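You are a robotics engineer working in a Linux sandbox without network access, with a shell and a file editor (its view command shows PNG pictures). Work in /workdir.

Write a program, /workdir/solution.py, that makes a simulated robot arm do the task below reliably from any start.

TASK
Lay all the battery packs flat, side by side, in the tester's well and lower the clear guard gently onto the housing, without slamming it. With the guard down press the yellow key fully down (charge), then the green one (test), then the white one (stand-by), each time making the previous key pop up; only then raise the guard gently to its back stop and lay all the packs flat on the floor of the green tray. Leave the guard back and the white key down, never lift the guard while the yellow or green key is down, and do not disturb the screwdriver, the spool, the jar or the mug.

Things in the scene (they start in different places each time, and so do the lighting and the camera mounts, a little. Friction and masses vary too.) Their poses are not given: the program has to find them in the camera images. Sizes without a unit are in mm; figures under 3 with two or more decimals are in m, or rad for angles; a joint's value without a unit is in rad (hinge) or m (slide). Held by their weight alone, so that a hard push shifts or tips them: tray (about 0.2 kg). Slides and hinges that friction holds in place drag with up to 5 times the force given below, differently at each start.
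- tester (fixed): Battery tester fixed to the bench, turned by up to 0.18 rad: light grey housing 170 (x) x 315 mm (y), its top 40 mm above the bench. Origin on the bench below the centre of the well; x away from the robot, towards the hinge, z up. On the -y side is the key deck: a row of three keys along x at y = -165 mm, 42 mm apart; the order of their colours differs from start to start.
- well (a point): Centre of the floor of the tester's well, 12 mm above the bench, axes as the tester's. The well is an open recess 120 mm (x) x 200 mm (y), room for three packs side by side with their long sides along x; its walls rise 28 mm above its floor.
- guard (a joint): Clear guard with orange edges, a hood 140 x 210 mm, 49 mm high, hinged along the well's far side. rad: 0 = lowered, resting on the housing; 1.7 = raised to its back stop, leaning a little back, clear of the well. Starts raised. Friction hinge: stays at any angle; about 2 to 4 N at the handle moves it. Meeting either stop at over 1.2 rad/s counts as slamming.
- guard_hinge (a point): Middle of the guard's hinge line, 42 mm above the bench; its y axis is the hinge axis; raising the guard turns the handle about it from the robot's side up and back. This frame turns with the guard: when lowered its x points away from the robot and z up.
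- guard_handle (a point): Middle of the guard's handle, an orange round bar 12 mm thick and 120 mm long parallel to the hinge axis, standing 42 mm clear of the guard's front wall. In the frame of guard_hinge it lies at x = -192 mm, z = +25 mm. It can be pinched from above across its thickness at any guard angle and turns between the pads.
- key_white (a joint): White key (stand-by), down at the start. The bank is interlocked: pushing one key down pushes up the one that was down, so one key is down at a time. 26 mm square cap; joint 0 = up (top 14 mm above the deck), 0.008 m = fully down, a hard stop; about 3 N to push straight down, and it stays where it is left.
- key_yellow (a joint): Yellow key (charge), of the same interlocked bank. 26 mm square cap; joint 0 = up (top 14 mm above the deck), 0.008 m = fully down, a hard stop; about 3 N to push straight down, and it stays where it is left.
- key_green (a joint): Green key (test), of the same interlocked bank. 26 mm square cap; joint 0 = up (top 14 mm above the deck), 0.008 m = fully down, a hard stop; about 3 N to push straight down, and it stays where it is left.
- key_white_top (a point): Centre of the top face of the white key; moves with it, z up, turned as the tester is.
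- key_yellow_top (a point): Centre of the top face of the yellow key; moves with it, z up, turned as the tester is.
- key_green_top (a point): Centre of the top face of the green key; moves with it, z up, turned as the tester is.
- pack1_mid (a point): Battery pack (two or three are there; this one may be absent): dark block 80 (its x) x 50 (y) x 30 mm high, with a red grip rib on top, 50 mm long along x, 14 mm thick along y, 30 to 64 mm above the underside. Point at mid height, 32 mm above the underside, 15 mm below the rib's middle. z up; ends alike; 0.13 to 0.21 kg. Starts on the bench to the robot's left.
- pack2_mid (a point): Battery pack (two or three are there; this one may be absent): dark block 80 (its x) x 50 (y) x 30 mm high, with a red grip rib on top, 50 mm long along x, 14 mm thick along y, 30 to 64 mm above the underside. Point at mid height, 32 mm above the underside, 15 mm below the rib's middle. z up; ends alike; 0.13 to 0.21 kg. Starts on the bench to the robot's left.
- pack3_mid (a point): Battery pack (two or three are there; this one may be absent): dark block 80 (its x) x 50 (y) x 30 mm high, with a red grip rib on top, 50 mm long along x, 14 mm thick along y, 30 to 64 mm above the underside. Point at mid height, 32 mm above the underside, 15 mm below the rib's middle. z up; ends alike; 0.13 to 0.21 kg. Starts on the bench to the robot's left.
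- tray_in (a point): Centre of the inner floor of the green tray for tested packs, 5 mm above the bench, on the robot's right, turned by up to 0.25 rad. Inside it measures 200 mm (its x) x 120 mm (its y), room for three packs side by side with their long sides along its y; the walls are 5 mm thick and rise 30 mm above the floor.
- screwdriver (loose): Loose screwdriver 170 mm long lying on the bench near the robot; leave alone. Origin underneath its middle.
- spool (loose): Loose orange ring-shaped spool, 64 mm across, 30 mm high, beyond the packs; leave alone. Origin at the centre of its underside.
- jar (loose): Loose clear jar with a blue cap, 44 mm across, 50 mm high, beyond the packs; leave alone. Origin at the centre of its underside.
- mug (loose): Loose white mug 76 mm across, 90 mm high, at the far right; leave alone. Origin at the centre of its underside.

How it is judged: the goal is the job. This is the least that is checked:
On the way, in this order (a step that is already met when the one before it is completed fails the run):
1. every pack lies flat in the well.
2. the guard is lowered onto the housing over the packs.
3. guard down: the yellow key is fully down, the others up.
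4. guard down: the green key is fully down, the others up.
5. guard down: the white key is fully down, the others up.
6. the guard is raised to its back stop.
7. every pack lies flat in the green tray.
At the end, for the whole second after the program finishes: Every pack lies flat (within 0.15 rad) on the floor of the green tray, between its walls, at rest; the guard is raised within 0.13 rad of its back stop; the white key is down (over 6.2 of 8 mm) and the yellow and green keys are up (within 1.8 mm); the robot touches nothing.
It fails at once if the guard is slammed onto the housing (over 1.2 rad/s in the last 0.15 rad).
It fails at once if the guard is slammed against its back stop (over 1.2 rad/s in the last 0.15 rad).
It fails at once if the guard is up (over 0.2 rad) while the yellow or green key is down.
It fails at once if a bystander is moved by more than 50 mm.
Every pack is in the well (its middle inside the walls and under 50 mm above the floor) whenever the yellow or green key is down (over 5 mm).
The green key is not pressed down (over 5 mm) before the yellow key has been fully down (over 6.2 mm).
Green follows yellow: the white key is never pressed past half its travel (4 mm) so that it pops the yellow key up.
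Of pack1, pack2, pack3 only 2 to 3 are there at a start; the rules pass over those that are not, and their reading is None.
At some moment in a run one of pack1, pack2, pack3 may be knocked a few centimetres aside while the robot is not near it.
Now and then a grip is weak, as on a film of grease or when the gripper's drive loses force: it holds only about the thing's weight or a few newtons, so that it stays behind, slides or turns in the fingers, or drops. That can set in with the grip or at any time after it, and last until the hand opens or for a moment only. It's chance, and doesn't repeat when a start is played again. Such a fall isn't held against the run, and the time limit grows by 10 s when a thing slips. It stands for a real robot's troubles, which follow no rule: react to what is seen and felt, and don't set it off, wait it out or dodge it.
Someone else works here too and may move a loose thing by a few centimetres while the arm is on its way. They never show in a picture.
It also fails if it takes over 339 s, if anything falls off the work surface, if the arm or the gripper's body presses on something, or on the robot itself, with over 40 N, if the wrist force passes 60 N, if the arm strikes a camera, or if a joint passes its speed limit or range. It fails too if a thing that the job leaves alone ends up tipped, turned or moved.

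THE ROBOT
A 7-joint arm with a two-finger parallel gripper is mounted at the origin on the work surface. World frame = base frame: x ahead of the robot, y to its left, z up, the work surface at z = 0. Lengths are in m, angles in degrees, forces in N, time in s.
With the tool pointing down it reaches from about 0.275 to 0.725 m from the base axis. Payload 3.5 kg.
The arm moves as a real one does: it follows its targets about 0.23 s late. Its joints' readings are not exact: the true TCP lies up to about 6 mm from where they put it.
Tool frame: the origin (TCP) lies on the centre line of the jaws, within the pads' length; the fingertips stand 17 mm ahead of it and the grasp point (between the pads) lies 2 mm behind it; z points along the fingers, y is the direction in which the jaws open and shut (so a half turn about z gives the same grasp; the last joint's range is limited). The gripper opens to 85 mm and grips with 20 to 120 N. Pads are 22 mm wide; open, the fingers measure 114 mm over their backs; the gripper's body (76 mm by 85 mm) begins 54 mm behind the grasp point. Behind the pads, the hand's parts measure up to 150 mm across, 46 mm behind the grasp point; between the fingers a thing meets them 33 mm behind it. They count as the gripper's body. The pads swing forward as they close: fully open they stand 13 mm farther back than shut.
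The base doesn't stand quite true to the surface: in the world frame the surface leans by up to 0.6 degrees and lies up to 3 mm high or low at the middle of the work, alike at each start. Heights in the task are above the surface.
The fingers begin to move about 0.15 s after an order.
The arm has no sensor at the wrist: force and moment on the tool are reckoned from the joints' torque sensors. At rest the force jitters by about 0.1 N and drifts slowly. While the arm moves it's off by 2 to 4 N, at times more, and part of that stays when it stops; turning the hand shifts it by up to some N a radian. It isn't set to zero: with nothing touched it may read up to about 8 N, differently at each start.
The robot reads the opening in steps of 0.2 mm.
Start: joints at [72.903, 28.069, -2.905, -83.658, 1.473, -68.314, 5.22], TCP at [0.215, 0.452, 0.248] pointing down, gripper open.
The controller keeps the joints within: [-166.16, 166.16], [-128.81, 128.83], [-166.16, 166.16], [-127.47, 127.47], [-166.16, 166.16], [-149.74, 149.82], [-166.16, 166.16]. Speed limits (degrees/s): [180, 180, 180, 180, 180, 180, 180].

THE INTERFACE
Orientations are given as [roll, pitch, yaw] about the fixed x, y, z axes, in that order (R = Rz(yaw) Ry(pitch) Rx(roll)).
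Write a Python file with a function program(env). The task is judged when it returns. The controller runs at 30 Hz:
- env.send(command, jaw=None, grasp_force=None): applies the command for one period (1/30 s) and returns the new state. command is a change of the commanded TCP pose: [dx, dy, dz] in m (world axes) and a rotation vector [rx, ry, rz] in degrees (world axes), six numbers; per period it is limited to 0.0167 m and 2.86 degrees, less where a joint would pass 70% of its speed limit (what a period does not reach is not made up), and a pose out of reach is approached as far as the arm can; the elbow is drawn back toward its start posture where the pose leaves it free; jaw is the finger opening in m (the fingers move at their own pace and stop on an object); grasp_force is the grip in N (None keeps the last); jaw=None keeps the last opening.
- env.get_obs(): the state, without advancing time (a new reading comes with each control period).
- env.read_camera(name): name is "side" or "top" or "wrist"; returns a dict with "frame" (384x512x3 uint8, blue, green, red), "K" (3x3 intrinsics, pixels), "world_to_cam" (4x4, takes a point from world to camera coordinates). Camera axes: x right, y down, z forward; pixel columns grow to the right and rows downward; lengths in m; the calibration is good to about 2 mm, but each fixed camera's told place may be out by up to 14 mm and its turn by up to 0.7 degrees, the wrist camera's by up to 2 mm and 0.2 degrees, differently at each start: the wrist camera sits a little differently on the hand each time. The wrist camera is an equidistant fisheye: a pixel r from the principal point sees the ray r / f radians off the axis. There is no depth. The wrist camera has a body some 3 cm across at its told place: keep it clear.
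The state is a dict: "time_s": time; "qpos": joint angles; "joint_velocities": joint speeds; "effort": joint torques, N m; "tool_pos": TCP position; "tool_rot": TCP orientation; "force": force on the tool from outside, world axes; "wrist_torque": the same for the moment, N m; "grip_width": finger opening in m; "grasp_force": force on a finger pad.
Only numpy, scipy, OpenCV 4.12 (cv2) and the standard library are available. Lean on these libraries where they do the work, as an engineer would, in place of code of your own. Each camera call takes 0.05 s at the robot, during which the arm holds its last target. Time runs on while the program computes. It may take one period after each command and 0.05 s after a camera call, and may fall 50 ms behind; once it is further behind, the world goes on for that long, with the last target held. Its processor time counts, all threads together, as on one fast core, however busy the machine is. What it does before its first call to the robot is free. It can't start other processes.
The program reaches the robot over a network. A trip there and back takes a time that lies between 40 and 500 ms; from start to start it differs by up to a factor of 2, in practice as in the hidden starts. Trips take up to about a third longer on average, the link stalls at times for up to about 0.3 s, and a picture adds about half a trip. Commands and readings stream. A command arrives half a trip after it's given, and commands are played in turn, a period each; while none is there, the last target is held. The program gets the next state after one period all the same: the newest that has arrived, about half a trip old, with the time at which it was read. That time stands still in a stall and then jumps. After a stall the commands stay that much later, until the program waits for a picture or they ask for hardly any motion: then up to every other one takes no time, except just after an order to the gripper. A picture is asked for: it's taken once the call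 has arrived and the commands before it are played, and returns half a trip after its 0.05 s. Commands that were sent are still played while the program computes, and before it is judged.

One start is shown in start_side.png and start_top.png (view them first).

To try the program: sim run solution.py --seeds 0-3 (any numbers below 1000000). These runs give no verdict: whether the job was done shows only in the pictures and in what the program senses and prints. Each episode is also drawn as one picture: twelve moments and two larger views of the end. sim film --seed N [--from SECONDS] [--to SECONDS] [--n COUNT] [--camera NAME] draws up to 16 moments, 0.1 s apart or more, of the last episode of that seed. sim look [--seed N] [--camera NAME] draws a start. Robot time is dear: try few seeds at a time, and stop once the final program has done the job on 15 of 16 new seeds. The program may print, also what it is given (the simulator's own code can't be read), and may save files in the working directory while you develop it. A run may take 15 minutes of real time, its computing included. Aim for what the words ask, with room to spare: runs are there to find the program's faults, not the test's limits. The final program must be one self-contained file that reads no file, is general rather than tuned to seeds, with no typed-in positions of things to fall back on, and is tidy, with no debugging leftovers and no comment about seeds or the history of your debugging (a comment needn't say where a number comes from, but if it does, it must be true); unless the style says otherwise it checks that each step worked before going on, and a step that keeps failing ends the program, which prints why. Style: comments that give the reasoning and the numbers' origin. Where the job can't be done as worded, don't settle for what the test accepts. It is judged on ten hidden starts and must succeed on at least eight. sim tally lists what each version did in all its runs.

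View /workdir/start_side.png

View /workdir/start_top.png

```bash
cd /workdir; ls -la; sim --help; sim run --help; sim look --help; sim film --help; python3 -c "import cv2,scipy,numpy;print(cv2.__version__,scipy.__version__,numpy.__version__)"; nproc
```

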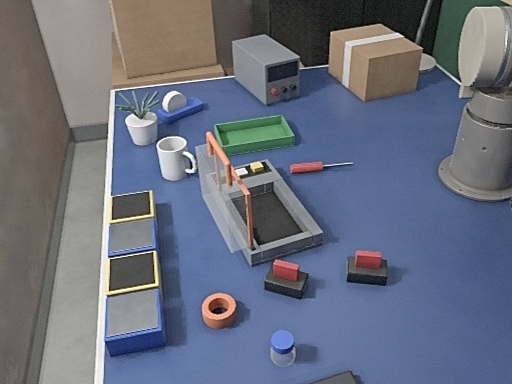

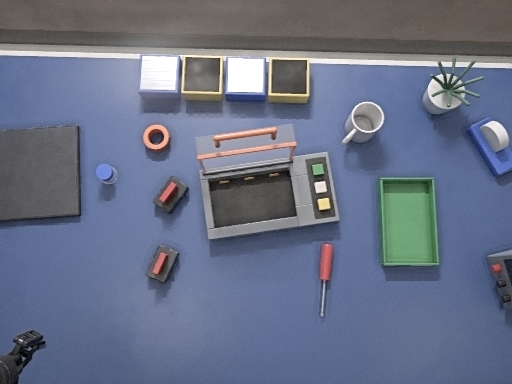

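```text
total 552
drwxr-xr-x  3 agent agent   4096 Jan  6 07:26 .
drwxr-xr-x 23 root  root    4096 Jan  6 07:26 ..
drwxr-xr-x  2 agent agent   4096 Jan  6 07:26 pics
-rw-r--r--  1 agent agent 291629 Jan  1  1970 start_side.png
-rw-r--r--  1 agent agent 255815 Jan  1  1970 start_top.png
usage: sim [-h] {run,look,film,tally} ...

positional arguments:
  {run,look,film,tally}

options:
  -h, --help            show this help message and exit
usage: sim run [-h] [--seeds SEEDS] [--film] program

positional arguments:
  program

options:
  -h, --help     show this help message and exit
  --seeds SEEDS
  --film
usage: sim look [-h] [--seed SEED] [--camera CAMERA]

options:
  -h, --help       show this help message and exit
  --seed SEED
  --camera CAMERA
usage: sim film [-h] [--seed SEED] [--from START] [--to STOP] [--n N]
                [--camera CAMERA]

options:
  -h, --help       show this help message and exit
  --seed SEED
  --from START
  --to STOP
  --n N
  --camera CAMERA
4.12.0 1.16.1 2.3.5
4
```

```bash
cd /workdir; for s in 1 2 3; do sim look --seed $s; done; sim look --seed 1 --camera wrist; ls -la pics; sim tally
```

```text
picture: /workdir/pics/look_1.png
picture: /workdir/pics/look_2.png
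picture: /workdir/pics/look_3.png
picture: /workdir/pics/look_4.png
total 1144
drwxr-xr-x 2 agent agent   4096 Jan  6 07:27 .
drwxr-xr-x 3 agent agent   4096 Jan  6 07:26 ..
-rw-r--r-- 1 agent agent 293081 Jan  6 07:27 look_1.png
-rw-r--r-- 1 agent agent 278380 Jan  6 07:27 look_2.png
-rw-r--r-- 1 agent agent 284454 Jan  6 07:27 look_3.png
-rw-r--r-- 1 agent agent 302927 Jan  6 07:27 look_4.png
no runs yet
```

View /workdir/pics/look_1.png

View /workdir/pics/look_2.png

View /workdir/pics/look_3.png

View /workdir/pics/look_4.png

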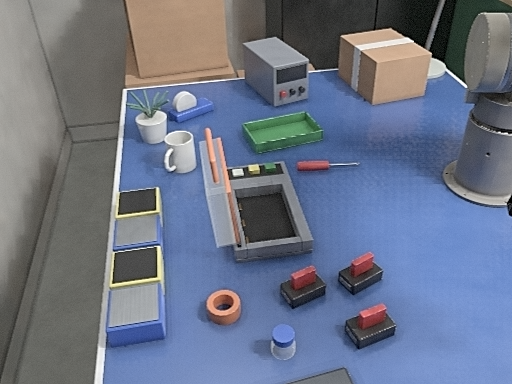

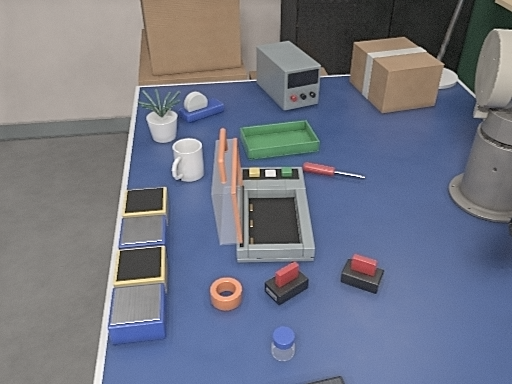

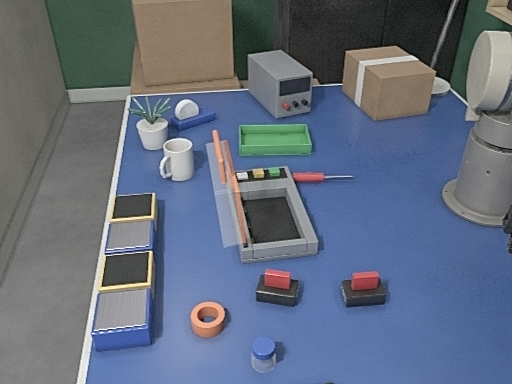

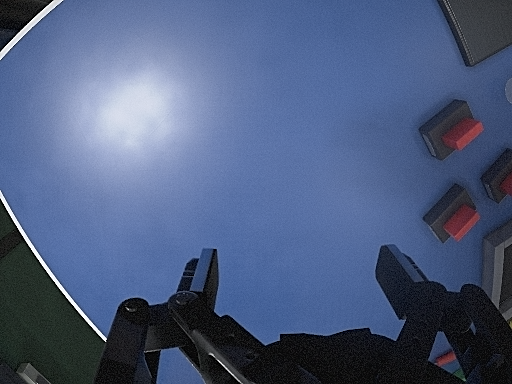

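```bash
mkdir -p /workdir/dev /workdir/data; cd /workdir; cat > dev/probe0.py <<'E'
import numpy as np, pickle, time
def program(env):
    np.set_printoptions(precision=4,suppress=True,linewidth=150)
    o=env.get_obs(); print(o)
    D={}
    for n in ['top','side','wrist']:
        c=env.read_camera(n); D[n]=c; print(n,c.keys(),c['K'],np.linalg.inv(np.array(c['world_to_cam'])), env.get_obs()['time_s'])
    D['obs']=env.get_obs()
    pickle.dump(D,open('/workdir/data/p0.pkl','wb'))
E
sim run dev/probe0.py --seeds 1; ls data pics
```

```text
seed 1: ran (2.43 s)
  peaks (forces smoothed over 0.04 s; joint_speed as a share of its limit): {'wrist_N': 0.17, 'joint_speed': 0.0}
  printed:
    {'time_s': 0.0, 'qpos': array([ 72.9062,  28.5188,  -2.8009, -83.6682,   1.5312, -68.3117,   5.2196]), 'joint_velocities': array([-0.0451,  0.0747,  0.2508,  0.1146,  0.1179,  0.101 ,  0.0797]), 'effort': array([  1.0979, -65.2987,  -6.1181,  29.3132,  -2.0208,   0.973 ,  -0.2516]), 'tool_pos': array([0.2133, 0.4514, 0.2441]), 'tool_rot': array([-179.9613,    0.4692,   64.6486]), 'force': array([ 0.0858, -4.5608, -1.5487]), 'wrist_torque': array([-0.2136,  0.0722, -0.254 ]), 'grasp_force': 0.0, 'grip_width': 0.085324}
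    top dict_keys(['frame', 'K', 'world_to_cam']) [[489.9579   0.     252.7208]
     [  0.     489.9579 198.4579]
     [  0.       0.       1.    ]] [[-0.0197 -0.9859  0.166   0.3773]
     [-0.9997  0.0213  0.0084  0.0265]
     [-0.0118 -0.1658 -0.9861  1.2119]
     [ 0.      0.      0.      1.    ]] 0.2583
    side dict_keys(['frame', 'K', 'world_to_cam']) [[498.9259   0.     266.0431]
     [  0.     498.9259 195.3534]
     [  0.       0.       1.    ]] [[-0.9823  0.1225 -0.1419  0.7389]
     [ 0.1871  0.5909 -0.7848  0.9282]
     [-0.0123 -0.7974 -0.6033  0.7598]
     [ 0.      0.      0.      1.    ]] 0.575
    wrist dict_keys(['frame', 'K', 'world_to_cam']) [[297.3186   0.     254.8573]
     [  0.     297.3186 189.4181]
     [  0.       0.       1.    ]] [[ 0.9042 -0.4027 -0.1423  0.2266]
     [-0.4271 -0.8538 -0.2979  0.5382]
     [-0.0016  0.3301 -0.9439  0.3687]
     [ 0.      0.      0.      1.    ]] 1.025
1 run
data:
p0.pkl

pics:
look_1.png
look_2.png
look_3.png
look_4.png
```

```bash
cd /workdir; cat > dev/a.py <<'E'
import pickle,numpy as np,cv2
from scipy.spatial.transform import Rotation as Rot
np.set_printoptions(precision=4,suppress=True)
D=pickle.load(open('data/p0.pkl','rb'))
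o=D['obs']; T=np.eye(4); T[:3,:3]=Rot.from_euler('xyz',o['tool_rot'],degrees=True).as_matrix(); T[:3,3]=o['tool_pos']
print(np.linalg.inv(T)@np.linalg.inv(D['wrist']['world_to_cam']))
for n in ['top','side']:
    cv2.imwrite(f'data/{n}.png',cv2.resize(D[n]['frame'],None,fx=3,fy=3,interpolation=cv2.INTER_CUBIC))
E
python3 dev/a.py
```

View /workdir/data/top.png

```text
[[ 0.0013 -0.9466 -0.3225  0.0831]
 [ 1.      0.0015 -0.0004 -0.0253]
 [ 0.0009 -0.3225  0.9466 -0.1252]
 [ 0.      0.      0.      1.    ]]
```

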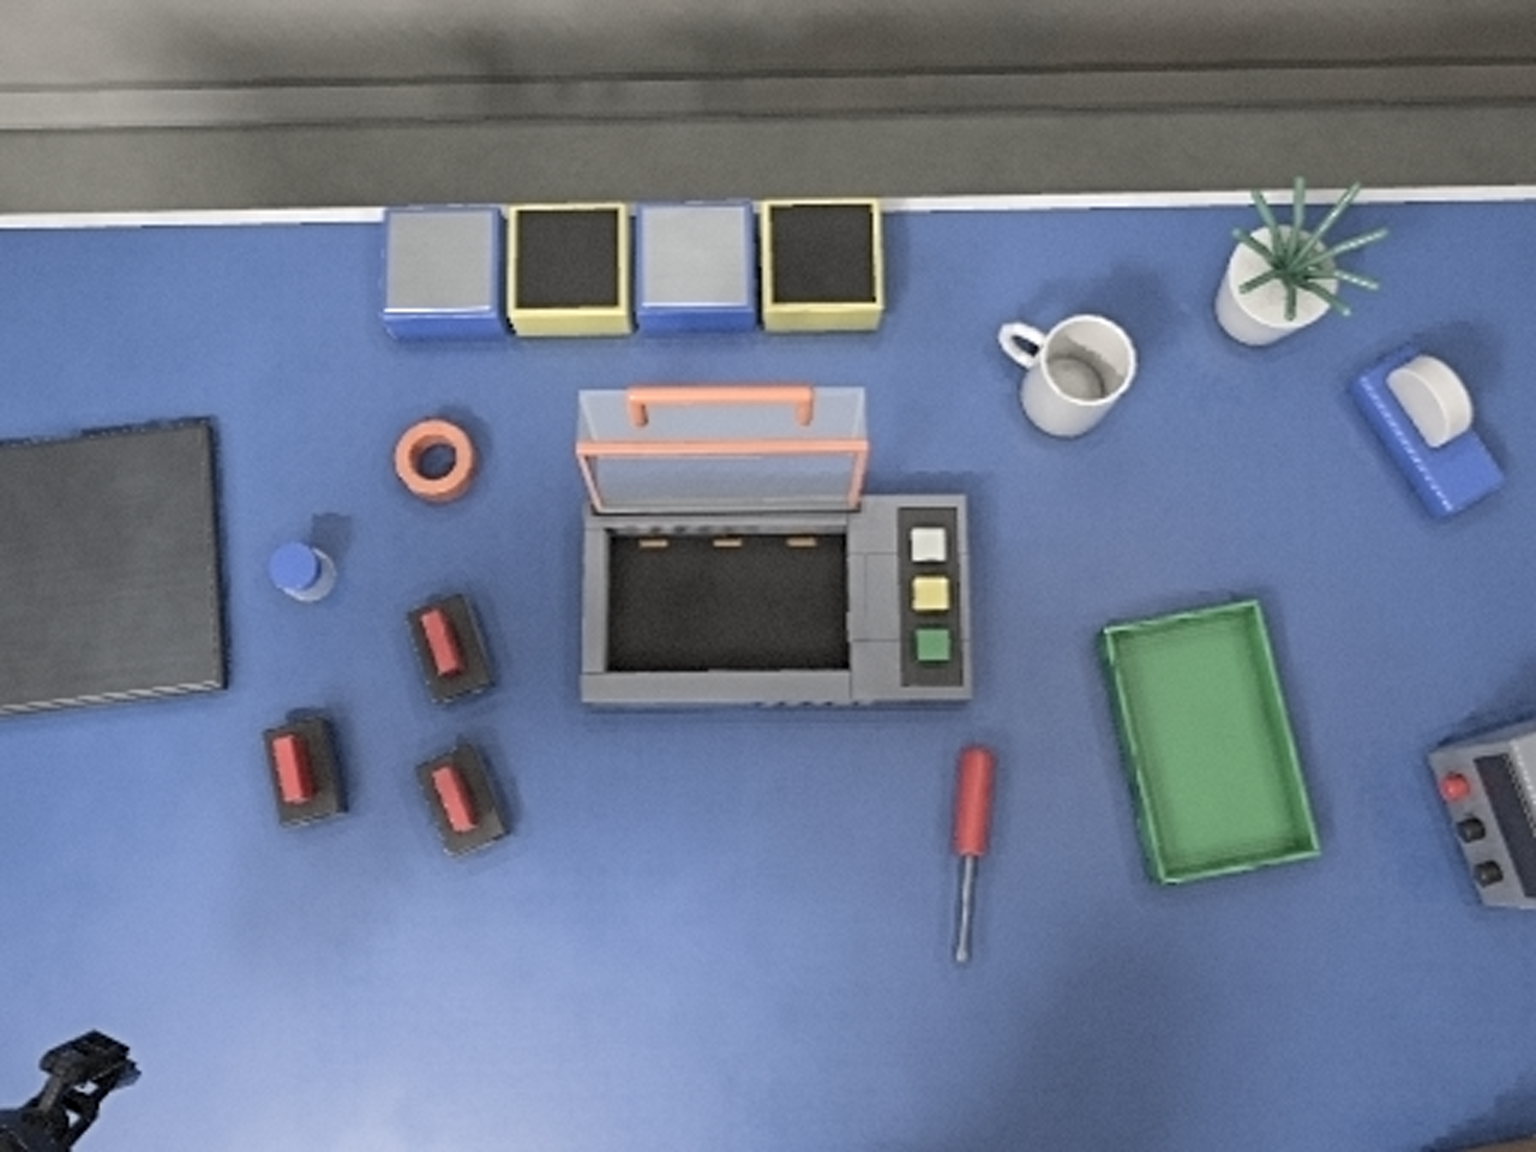

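```bash
cd /workdir; cat > dev/a.py <<'E'
import pickle,numpy as np,cv2
np.set_printoptions(precision=4,suppress=True)
D=pickle.load(open('data/p0.pkl','rb'))
c=D['top'];K=c['K'];T=np.linalg.inv(c['world_to_cam'])
def bp(u,v,z):
    r=T[:3,:3]@np.linalg.inv(K)@[(u-1)/3,(v-1)/3,1]; return T[:3,3]+r*(z-T[2,3])/r[2]
for n,u,v,z in [('well',608,670,.04),('well',850,668,.04),('well',606,528,.04),('well',848,526,.04),('hous',582,702,.04),('hous',972,698,.04),('hous',966,494,.04),('kw',928,545,.046),('ky',930,592,.054),('kg',932,645,.054),('handle',720,394,.229),('p',440,640,.064),('p',452,796,.064),('p',288,766,.064),('tray',1210,740,.02),('sd',975,800,.015),('mug',1088,358,.09),('spool',434,457,.03),('jar',296,568,.05)]:
    print(n,bp(u,v,z))
E
python3 dev/a.py
```

```text
well [0.5172 0.1589 0.04  ]
well [ 0.5148 -0.0352  0.04  ]
well [0.6338 0.1603 0.04  ]
well [ 0.6311 -0.0371  0.04  ]
hous [0.4919 0.1798 0.04  ]
hous [ 0.4886 -0.1317  0.04  ]
hous [ 0.6556 -0.1341  0.04  ]
kw [ 0.6127 -0.1009  0.046 ]
ky [ 0.5728 -0.1001  0.054 ]
kg [ 0.5301 -0.1     0.054 ]
handle [0.6858 0.0592 0.229 ]
p [0.541 0.289 0.064]
p [0.4186 0.2777 0.064 ]
p [0.4443 0.4062 0.064 ]
tray [ 0.4526 -0.3245  0.02  ]
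sd [ 0.4087 -0.1339  0.015 ]
mug [ 0.7522 -0.2287  0.09  ]
spool [0.6995 0.3043 0.03  ]
jar [0.6042 0.4097 0.05  ]
```

```bash
cd /workdir; cat > dev/probe1.py <<'E'
import numpy as np, pickle, time
from scipy.spatial.transform import Rotation as Rot
def RR(yaw,tilt=0):
    return Rot.from_euler('z',yaw,degrees=True)*Rot.from_euler('x',180,degrees=True)*Rot.from_euler('y',tilt,degrees=True)
class A:
    def __init__(s,env):
        s.env=env; s.o=env.get_obs(); s.p=np.array(s.o['tool_pos']); s.R=Rot.from_euler('xyz',s.o['tool_rot'],degrees=True); s.log=[]; s.pics=[]; s.tag=''
    def step(s,p,R,jaw=None,f=None):
        d=np.r_[p-s.p,(R*s.R.inv()).as_rotvec(degrees=True)]
        s.o=s.env.send(d,jaw,f); s.p=np.array(p); s.R=R; s.log.append((s.tag,s.p.copy(),R.as_quat(),jaw,s.o))
    def move(s,p,R=None,v=0.25,w=60):
        p=np.array(p,float); R=s.R if R is None else R
        p0,R0=s.p.copy(),s.R; rv=(R*R0.inv()).as_rotvec()
        T=max(np.linalg.norm(p-p0)/v*1.5,np.degrees(np.linalg.norm(rv))/w*1.5,0.4); n=int(T*30)
        for i in range(1,n+1):
            u=i/n; u=u*u*(3-2*u); s.step(p0+(p-p0)*u,Rot.from_rotvec(rv*u)*R0)
    def wait(s,t,jaw=None,f=None):
        for i in range(int(t*30)): s.step(s.p,s.R,jaw,f)
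    def pic(s,tag,cam='wrist'):
        c=s.env.read_camera(cam); o=s.env.get_obs(); s.pics.append((tag,cam,c,o))
        Ro=Rot.from_euler('xyz',o['tool_rot'],degrees=True)
        print(tag,'t',round(o['time_s'],2),'err',(o['tool_pos']-s.p)*1000,(Ro*s.R.inv()).as_rotvec(degrees=True),'q',o['qpos'].round(0),'F',o['force'],o['grip_width'])
def program(env):
    np.set_printoptions(precision=2,suppress=True,linewidth=200)
    a=A(env); a.pic('top','top')
    def view(tag,p,R):
        a.tag=tag; a.move(p,R); a.wait(0.7); a.pic(tag)
    view('packs',[0.40,0.30,0.17],RR(10,19))
    view('pack',[0.40,0.275,0.11],RR(15,19))
    view('well',[0.47,0.03,0.17],RR(0,19))
    view('well2',[0.51,0.035,0.13],RR(0,19))
    view('keys',[0.53,-0.05,0.17],RR(-90,19))
    view('keys2',[0.55,-0.10,0.12],RR(-90,0))
    a.move([0.53,0.06,0.30],RR(-90,0))
    view('handle',[0.69,0.06,0.30],RR(-90,0))
    a.move([0.45,-0.1,0.25],RR(-90,0))
    view('tray',[0.43,-0.26,0.17],RR(-80,19))
    a.tag='touch'
    a.move([0.35,0.0,0.15],RR(0,0)); a.wait(1.2,0.0,40); a.pic('closed')
    a.move([0.35,0.0,0.035]); a.wait(1.0); f0=a.o['force'].copy()
    for i in range(300):
        a.step(a.p-[0,0,0.004/30],a.R)
        if a.o['force'][2]-f0[2]>15: break
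    a.wait(1.0); a.pic('touch')
    a.move([0.35,0.0,0.1]); a.wait(1.2,0.035); a.pic('half')
    pickle.dump((a.log,a.pics),open('/workdir/data/p1.pkl','wb'))
E
sim run dev/probe1.py --seeds 1; ls pics
```

```text
seed 1: stopped at 33.15 s: the force at the wrist passed 60 N (33.15 s)
  peaks (forces smoothed over 0.04 s; joint_speed as a share of its limit): {'wrist_N': 60.12, 'joint_speed': 0.55}
  printed:
    top t 0.26 err [0.06 0.01 0.07] [ 0.01 -0.01 -0.  ] q [ 73.  29.  -3. -84.   2. -68.   5.] F [-0.19 -4.51 -1.52] 0.085324
    packs t 2.85 err [ 1.29 -0.2   3.55] [-0.02 -0.43 -0.1 ] q [  71.   34.  -26. -104.    4.  -29.   38.] F [-6.77 -3.29 -3.36] 0.085324
    pack t 4.37 err [0.79 0.16 3.67] [ 0.11 -0.39 -0.06] q [  64.   37.  -21. -112.    6.  -16.   28.] F [-6.13 -3.3  -3.47] 0.085324
    well t 7.03 err [1.56 1.03 4.58] [ 0.06 -0.52 -0.01] q [  28.   25.  -18. -113.    8.  -24.    6.] F [-6.63 -3.12 -2.72] 0.085324
    well2 t 8.57 err [1.52 0.83 4.02] [ 0.04 -0.47 -0.04] q [  24.   33.  -14. -108.   10.  -21.    4.] F [-6.83 -4.94 -0.96] 0.085324
    keys t 11.92 err [1.17 0.18 4.23] [-0.45  0.03 -0.09] q [ 28.  51. -30. -77.   4. -59.  96.] F [-6.62  3.96 -3.54] 0.085324
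    keys2 t 13.49 err [1.37 0.47 4.32] [-0.47  0.04 -0.03] q [  2.  47. -11. -76.   9. -58.  80.] F [-7.28  3.1  -0.52] 0.085324
    handle t 16.99 err [0.58 0.1  4.17] [-0.49  0.05 -0.04] q [   2.   53.   36.  -24.  -30. -107.  106.] F [-8.59  3.3  -1.65] 0.085324
    tray t 20.93 err [0.51 0.33 4.15] [-0.48 -0.04 -0.02] q [  -2.   32.  -15. -105.  -16.  -37.   78.] F [-7.92  2.12 -2.41] 0.085324
    closed t 24.57 err [0.68 0.26 4.2 ] [-0.03 -0.48 -0.03] q [  13.   18.   -4. -119.    2.  -42.    8.] F [-4.23 -4.56 -1.42] 0.0
seed 1 drawn, picture: /workdir/pics/film_2_1.png
1 run
film_2_1.png
look_1.png
look_2.png
look_3.png
look_4.png
```

```bash
cd /workdir; python3 - <<'E'
s=open('dev/probe1.py').read()
s=s.replace("a.move([0.35,0.0,0.035]); a.wait(1.0); f0=a.o['force'].copy()","dump=lambda: pickle.dump((a.log,a.pics),open('/workdir/data/p1.pkl','wb'))\n    dump()\n    a.move([0.35,0.0,0.025]); a.wait(1.0); f0=a.o['force'].copy()")
s=s.replace("range(300)","range(400)").replace("0.004/30","0.0015/30").replace("f0[2]>15: break","f0[2]>5: break\n    dump()")
s=s.replace("a.wait(1.0); a.pic('touch')","a.wait(1.5); a.pic('touch'); dump()")
open('dev/probe1.py','w').write(s)
E
sim run dev/probe1.py --seeds 1; cat > dev/a.py <<'E'
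import pickle,numpy as np,cv2
np.set_printoptions(precision=2,suppress=True,linewidth=200)
log,pics=pickle.load(open('data/p1.pkl','rb'))
L=[l for l in log if l[0]=='touch']
for l in L[-190:-40:3]: print(round(l[4]['time_s'],2),l[1][2]*1000,l[4]['tool_pos']*1000,l[4]['force'])
ims=[p[2]['frame'] for p in pics[1:]]
while len(ims)%3: ims.append(ims[0]*0)
cv2.imwrite('data/m.png',np.vstack([np.hstack(ims[i:i+3]) for i in range(0,len(ims),3)]))
E
python3 dev/a.py
```

View /workdir/data/m.png

```text
seed 1: ran (41.03 s)
  peaks (forces smoothed over 0.04 s; joint_speed as a share of its limit): {'wrist_N': 25.67, 'joint_speed': 0.55}; upsets: ['pack2 knocked at 38.7 s']
  printed:
    top t 0.26 err [0.06 0.01 0.07] [ 0.01 -0.01 -0.  ] q [ 73.  29.  -3. -84.   2. -68.   5.] F [-0.19 -4.51 -1.52] 0.085324
    packs t 2.85 err [ 1.29 -0.2   3.55] [-0.02 -0.43 -0.1 ] q [  71.   34.  -26. -104.    4.  -29.   38.] F [-6.77 -3.29 -3.36] 0.085324
    pack t 4.37 err [0.79 0.16 3.67] [ 0.11 -0.39 -0.06] q [  64.   37.  -21. -112.    6.  -16.   28.] F [-6.13 -3.3  -3.47] 0.085324
    well t 7.03 err [1.56 1.03 4.58] [ 0.06 -0.52 -0.01] q [  28.   25.  -18. -113.    8.  -24.    6.] F [-6.63 -3.12 -2.72] 0.085324
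    well2 t 8.57 err [1.52 0.83 4.02] [ 0.04 -0.47 -0.04] q [  24.   33.  -14. -108.   10.  -21.    4.] F [-6.83 -4.94 -0.96] 0.085324
    keys t 11.92 err [1.17 0.18 4.23] [-0.45  0.03 -0.09] q [ 28.  51. -30. -77.   4. -59.  96.] F [-6.62  3.96 -3.54] 0.085324
    keys2 t 13.49 err [1.37 0.47 4.32] [-0.47  0.04 -0.03] q [  2.  47. -11. -76.   9. -58.  80.] F [-7.28  3.1  -0.52] 0.085324
    handle t 16.99 err [0.58 0.1  4.17] [-0.49  0.05 -0.04] q [   2.   53.   36.  -24.  -30. -107.  106.] F [-8.59  3.3  -1.65] 0.085324
    tray t 20.93 err [0.51 0.33 4.15] [-0.48 -0.04 -0.02] q [  -2.   32.  -15. -105.  -16.  -37.   78.] F [-7.92  2.12 -2.41] 0.085324
    closed t 24.57 err [0.68 0.26 4.2 ] [-0.03 -0.48 -0.03] q [  13.   18.   -4. -119.    2.  -42.    8.] F [-4.23 -4.56 -1.42] 0.0
    touch t 37.48 err [0.7  0.27 4.89] [-0.   -0.51 -0.06] q [  17.   41.  -11. -119.   20.  -20.  -10.] F [-10.87   0.02  24.74] 0.0
    half t 39.62 err [1.17 0.59 4.42] [-0.02 -0.53  0.02] q [  22.   30.  -17. -116.   15.  -35.   -5.] F [-5.07 -3.66 -1.14] 0.035026
seed 1 drawn, picture: /workdir/pics/film_3_1.png
1 run
32.55 15.649999999999727 [350.68   0.27  20.7 ] [-5.7  -3.8  -1.21]
32.63 15.499999999999728 [350.68   0.27  20.58] [-5.68 -3.89 -1.17]
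32.73 15.349999999999728 [350.68   0.27  20.43] [-5.87 -3.97 -0.97]
32.83 15.19999999999973 [350.68   0.26  20.28] [-5.8  -3.74 -1.14]
32.94 15.04999999999973 [350.68   0.26  20.12] [-5.7  -3.81 -0.89]
33.02 14.89999999999973 [350.68   0.26  19.99] [-5.85 -3.98 -0.96]
33.15 14.749999999999732 [350.68   0.26  19.8 ] [-6.04 -4.07 -0.94]
33.23 14.599999999999733 [350.68   0.27  19.69] [-6.12 -4.03 -0.78]
33.35 14.449999999999735 [350.68   0.26  19.5 ] [-6.11 -4.07 -0.87]
33.45 14.299999999999734 [350.68   0.26  19.35] [-6.08 -4.13 -0.92]
33.54 14.149999999999736 [350.68   0.26  19.22] [-6.33 -3.99 -0.82]
33.64 13.999999999999737 [350.68   0.26  19.07] [-6.4  -4.26 -0.76]
33.75 13.849999999999737 [350.68   0.26  18.9 ] [-6.27 -4.15 -0.95]
33.83 13.699999999999738 [350.68   0.26  18.78] [-6.31 -4.   -1.02]
33.95 13.54999999999974 [350.68   0.26  18.6 ] [-6.39 -4.19 -0.96]
34.04 13.399999999999741 [350.68   0.27  18.47] [-6.12 -4.35 -1.17]
34.13 13.24999999999974 [350.68   0.27  18.33] [-6.09 -4.31 -1.07]
34.25 13.099999999999742 [350.69   0.27  18.1 ] [-6.04 -4.34 -0.85]
34.34 12.949999999999743 [350.68   0.26  17.91] [-6.22 -4.55 -0.71]
34.45 12.799999999999743 [350.67   0.26  17.72] [-6.31 -4.52 -0.57]
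34.55 12.649999999999745 [350.68   0.26  17.54] [-6.36 -4.47 -0.52]
34.59 12.499999999999746 [350.68   0.26  17.48] [-6.31 -4.53 -0.35]
34.75 12.349999999999747 [350.68   0.27  17.24] [-6.3  -4.6  -0.57]
34.83 12.199999999999747 [350.68   0.28  17.12] [-6.06 -4.64 -0.59]
34.94 12.049999999999748 [350.68   0.28  16.96] [-6.07 -4.72 -0.5 ]
35.04 11.89999999999975 [350.68   0.29  16.8 ] [-6.07 -4.6  -0.45]
35.15 11.74999999999975 [350.68   0.3   16.63] [-6.09 -4.43 -0.2 ]
35.25 11.599999999999751 [350.68   0.31  16.48] [-6.2  -4.4  -0.13]
35.34 11.449999999999752 [350.68   0.32  16.34] [-6.21 -4.49 -0.2 ]
35.42 11.299999999999754 [350.68   0.33  16.22] [-6.35 -4.69 -0.16]
35.55 11.149999999999753 [350.68   0.34  16.04] [-6.65 -4.33  1.6 ]
35.64 11.049999999999754 [350.68   0.34  16.02] [-7.07 -4.07  5.32]
35.74 11.049999999999754 [350.68   0.34  16.  ] [-7.68 -3.77  9.12]
35.85 11.049999999999754 [350.69   0.34  15.98] [-8.3  -3.33 14.34]
35.94 11.049999999999754 [350.69   0.32  15.97] [-8.77 -2.29 17.43]
36.05 11.049999999999754 [350.69   0.32  15.96] [-9.18 -1.96 20.21]
36.14 11.049999999999754 [350.69   0.31  15.95] [-9.43 -1.64 21.13]
36.25 11.049999999999754 [350.69   0.31  15.95] [-9.64 -1.34 21.82]
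36.34 11.049999999999754 [350.69   0.3   15.95] [-9.79 -1.08 22.31]
36.44 11.049999999999754 [350.69   0.29  15.95] [-10.03  -0.87  22.72]
36.51 11.049999999999754 [350.69   0.29  15.95] [-10.04  -0.75  22.88]
36.63 11.049999999999754 [350.69   0.28  15.95] [-10.28  -0.37  23.29]
36.69 11.049999999999754 [350.69   0.28  15.94] [-10.24  -0.35  23.58]
36.85 11.049999999999754 [350.7    0.27  15.94] [-10.42   0.07  24.06]
36.95 11.049999999999754 [350.7    0.27  15.94] [-10.55   0.1   24.33]
37.03 11.049999999999754 [350.69   0.27  15.94] [-10.61   0.25  24.54]
37.49 12.048950195312257 [350.7    0.27  15.94] [-10.84   0.03  24.71]
37.62 24.948437499999795 [350.7    0.27  15.94] [-10.81  -0.04  24.77]
37.73 47.22937011718736 [350.7    0.28  15.94] [-10.95   0.04  24.8 ]
37.81 71.85566406249994 [350.7    0.27  15.94] [-10.84   0.26  24.46]
```

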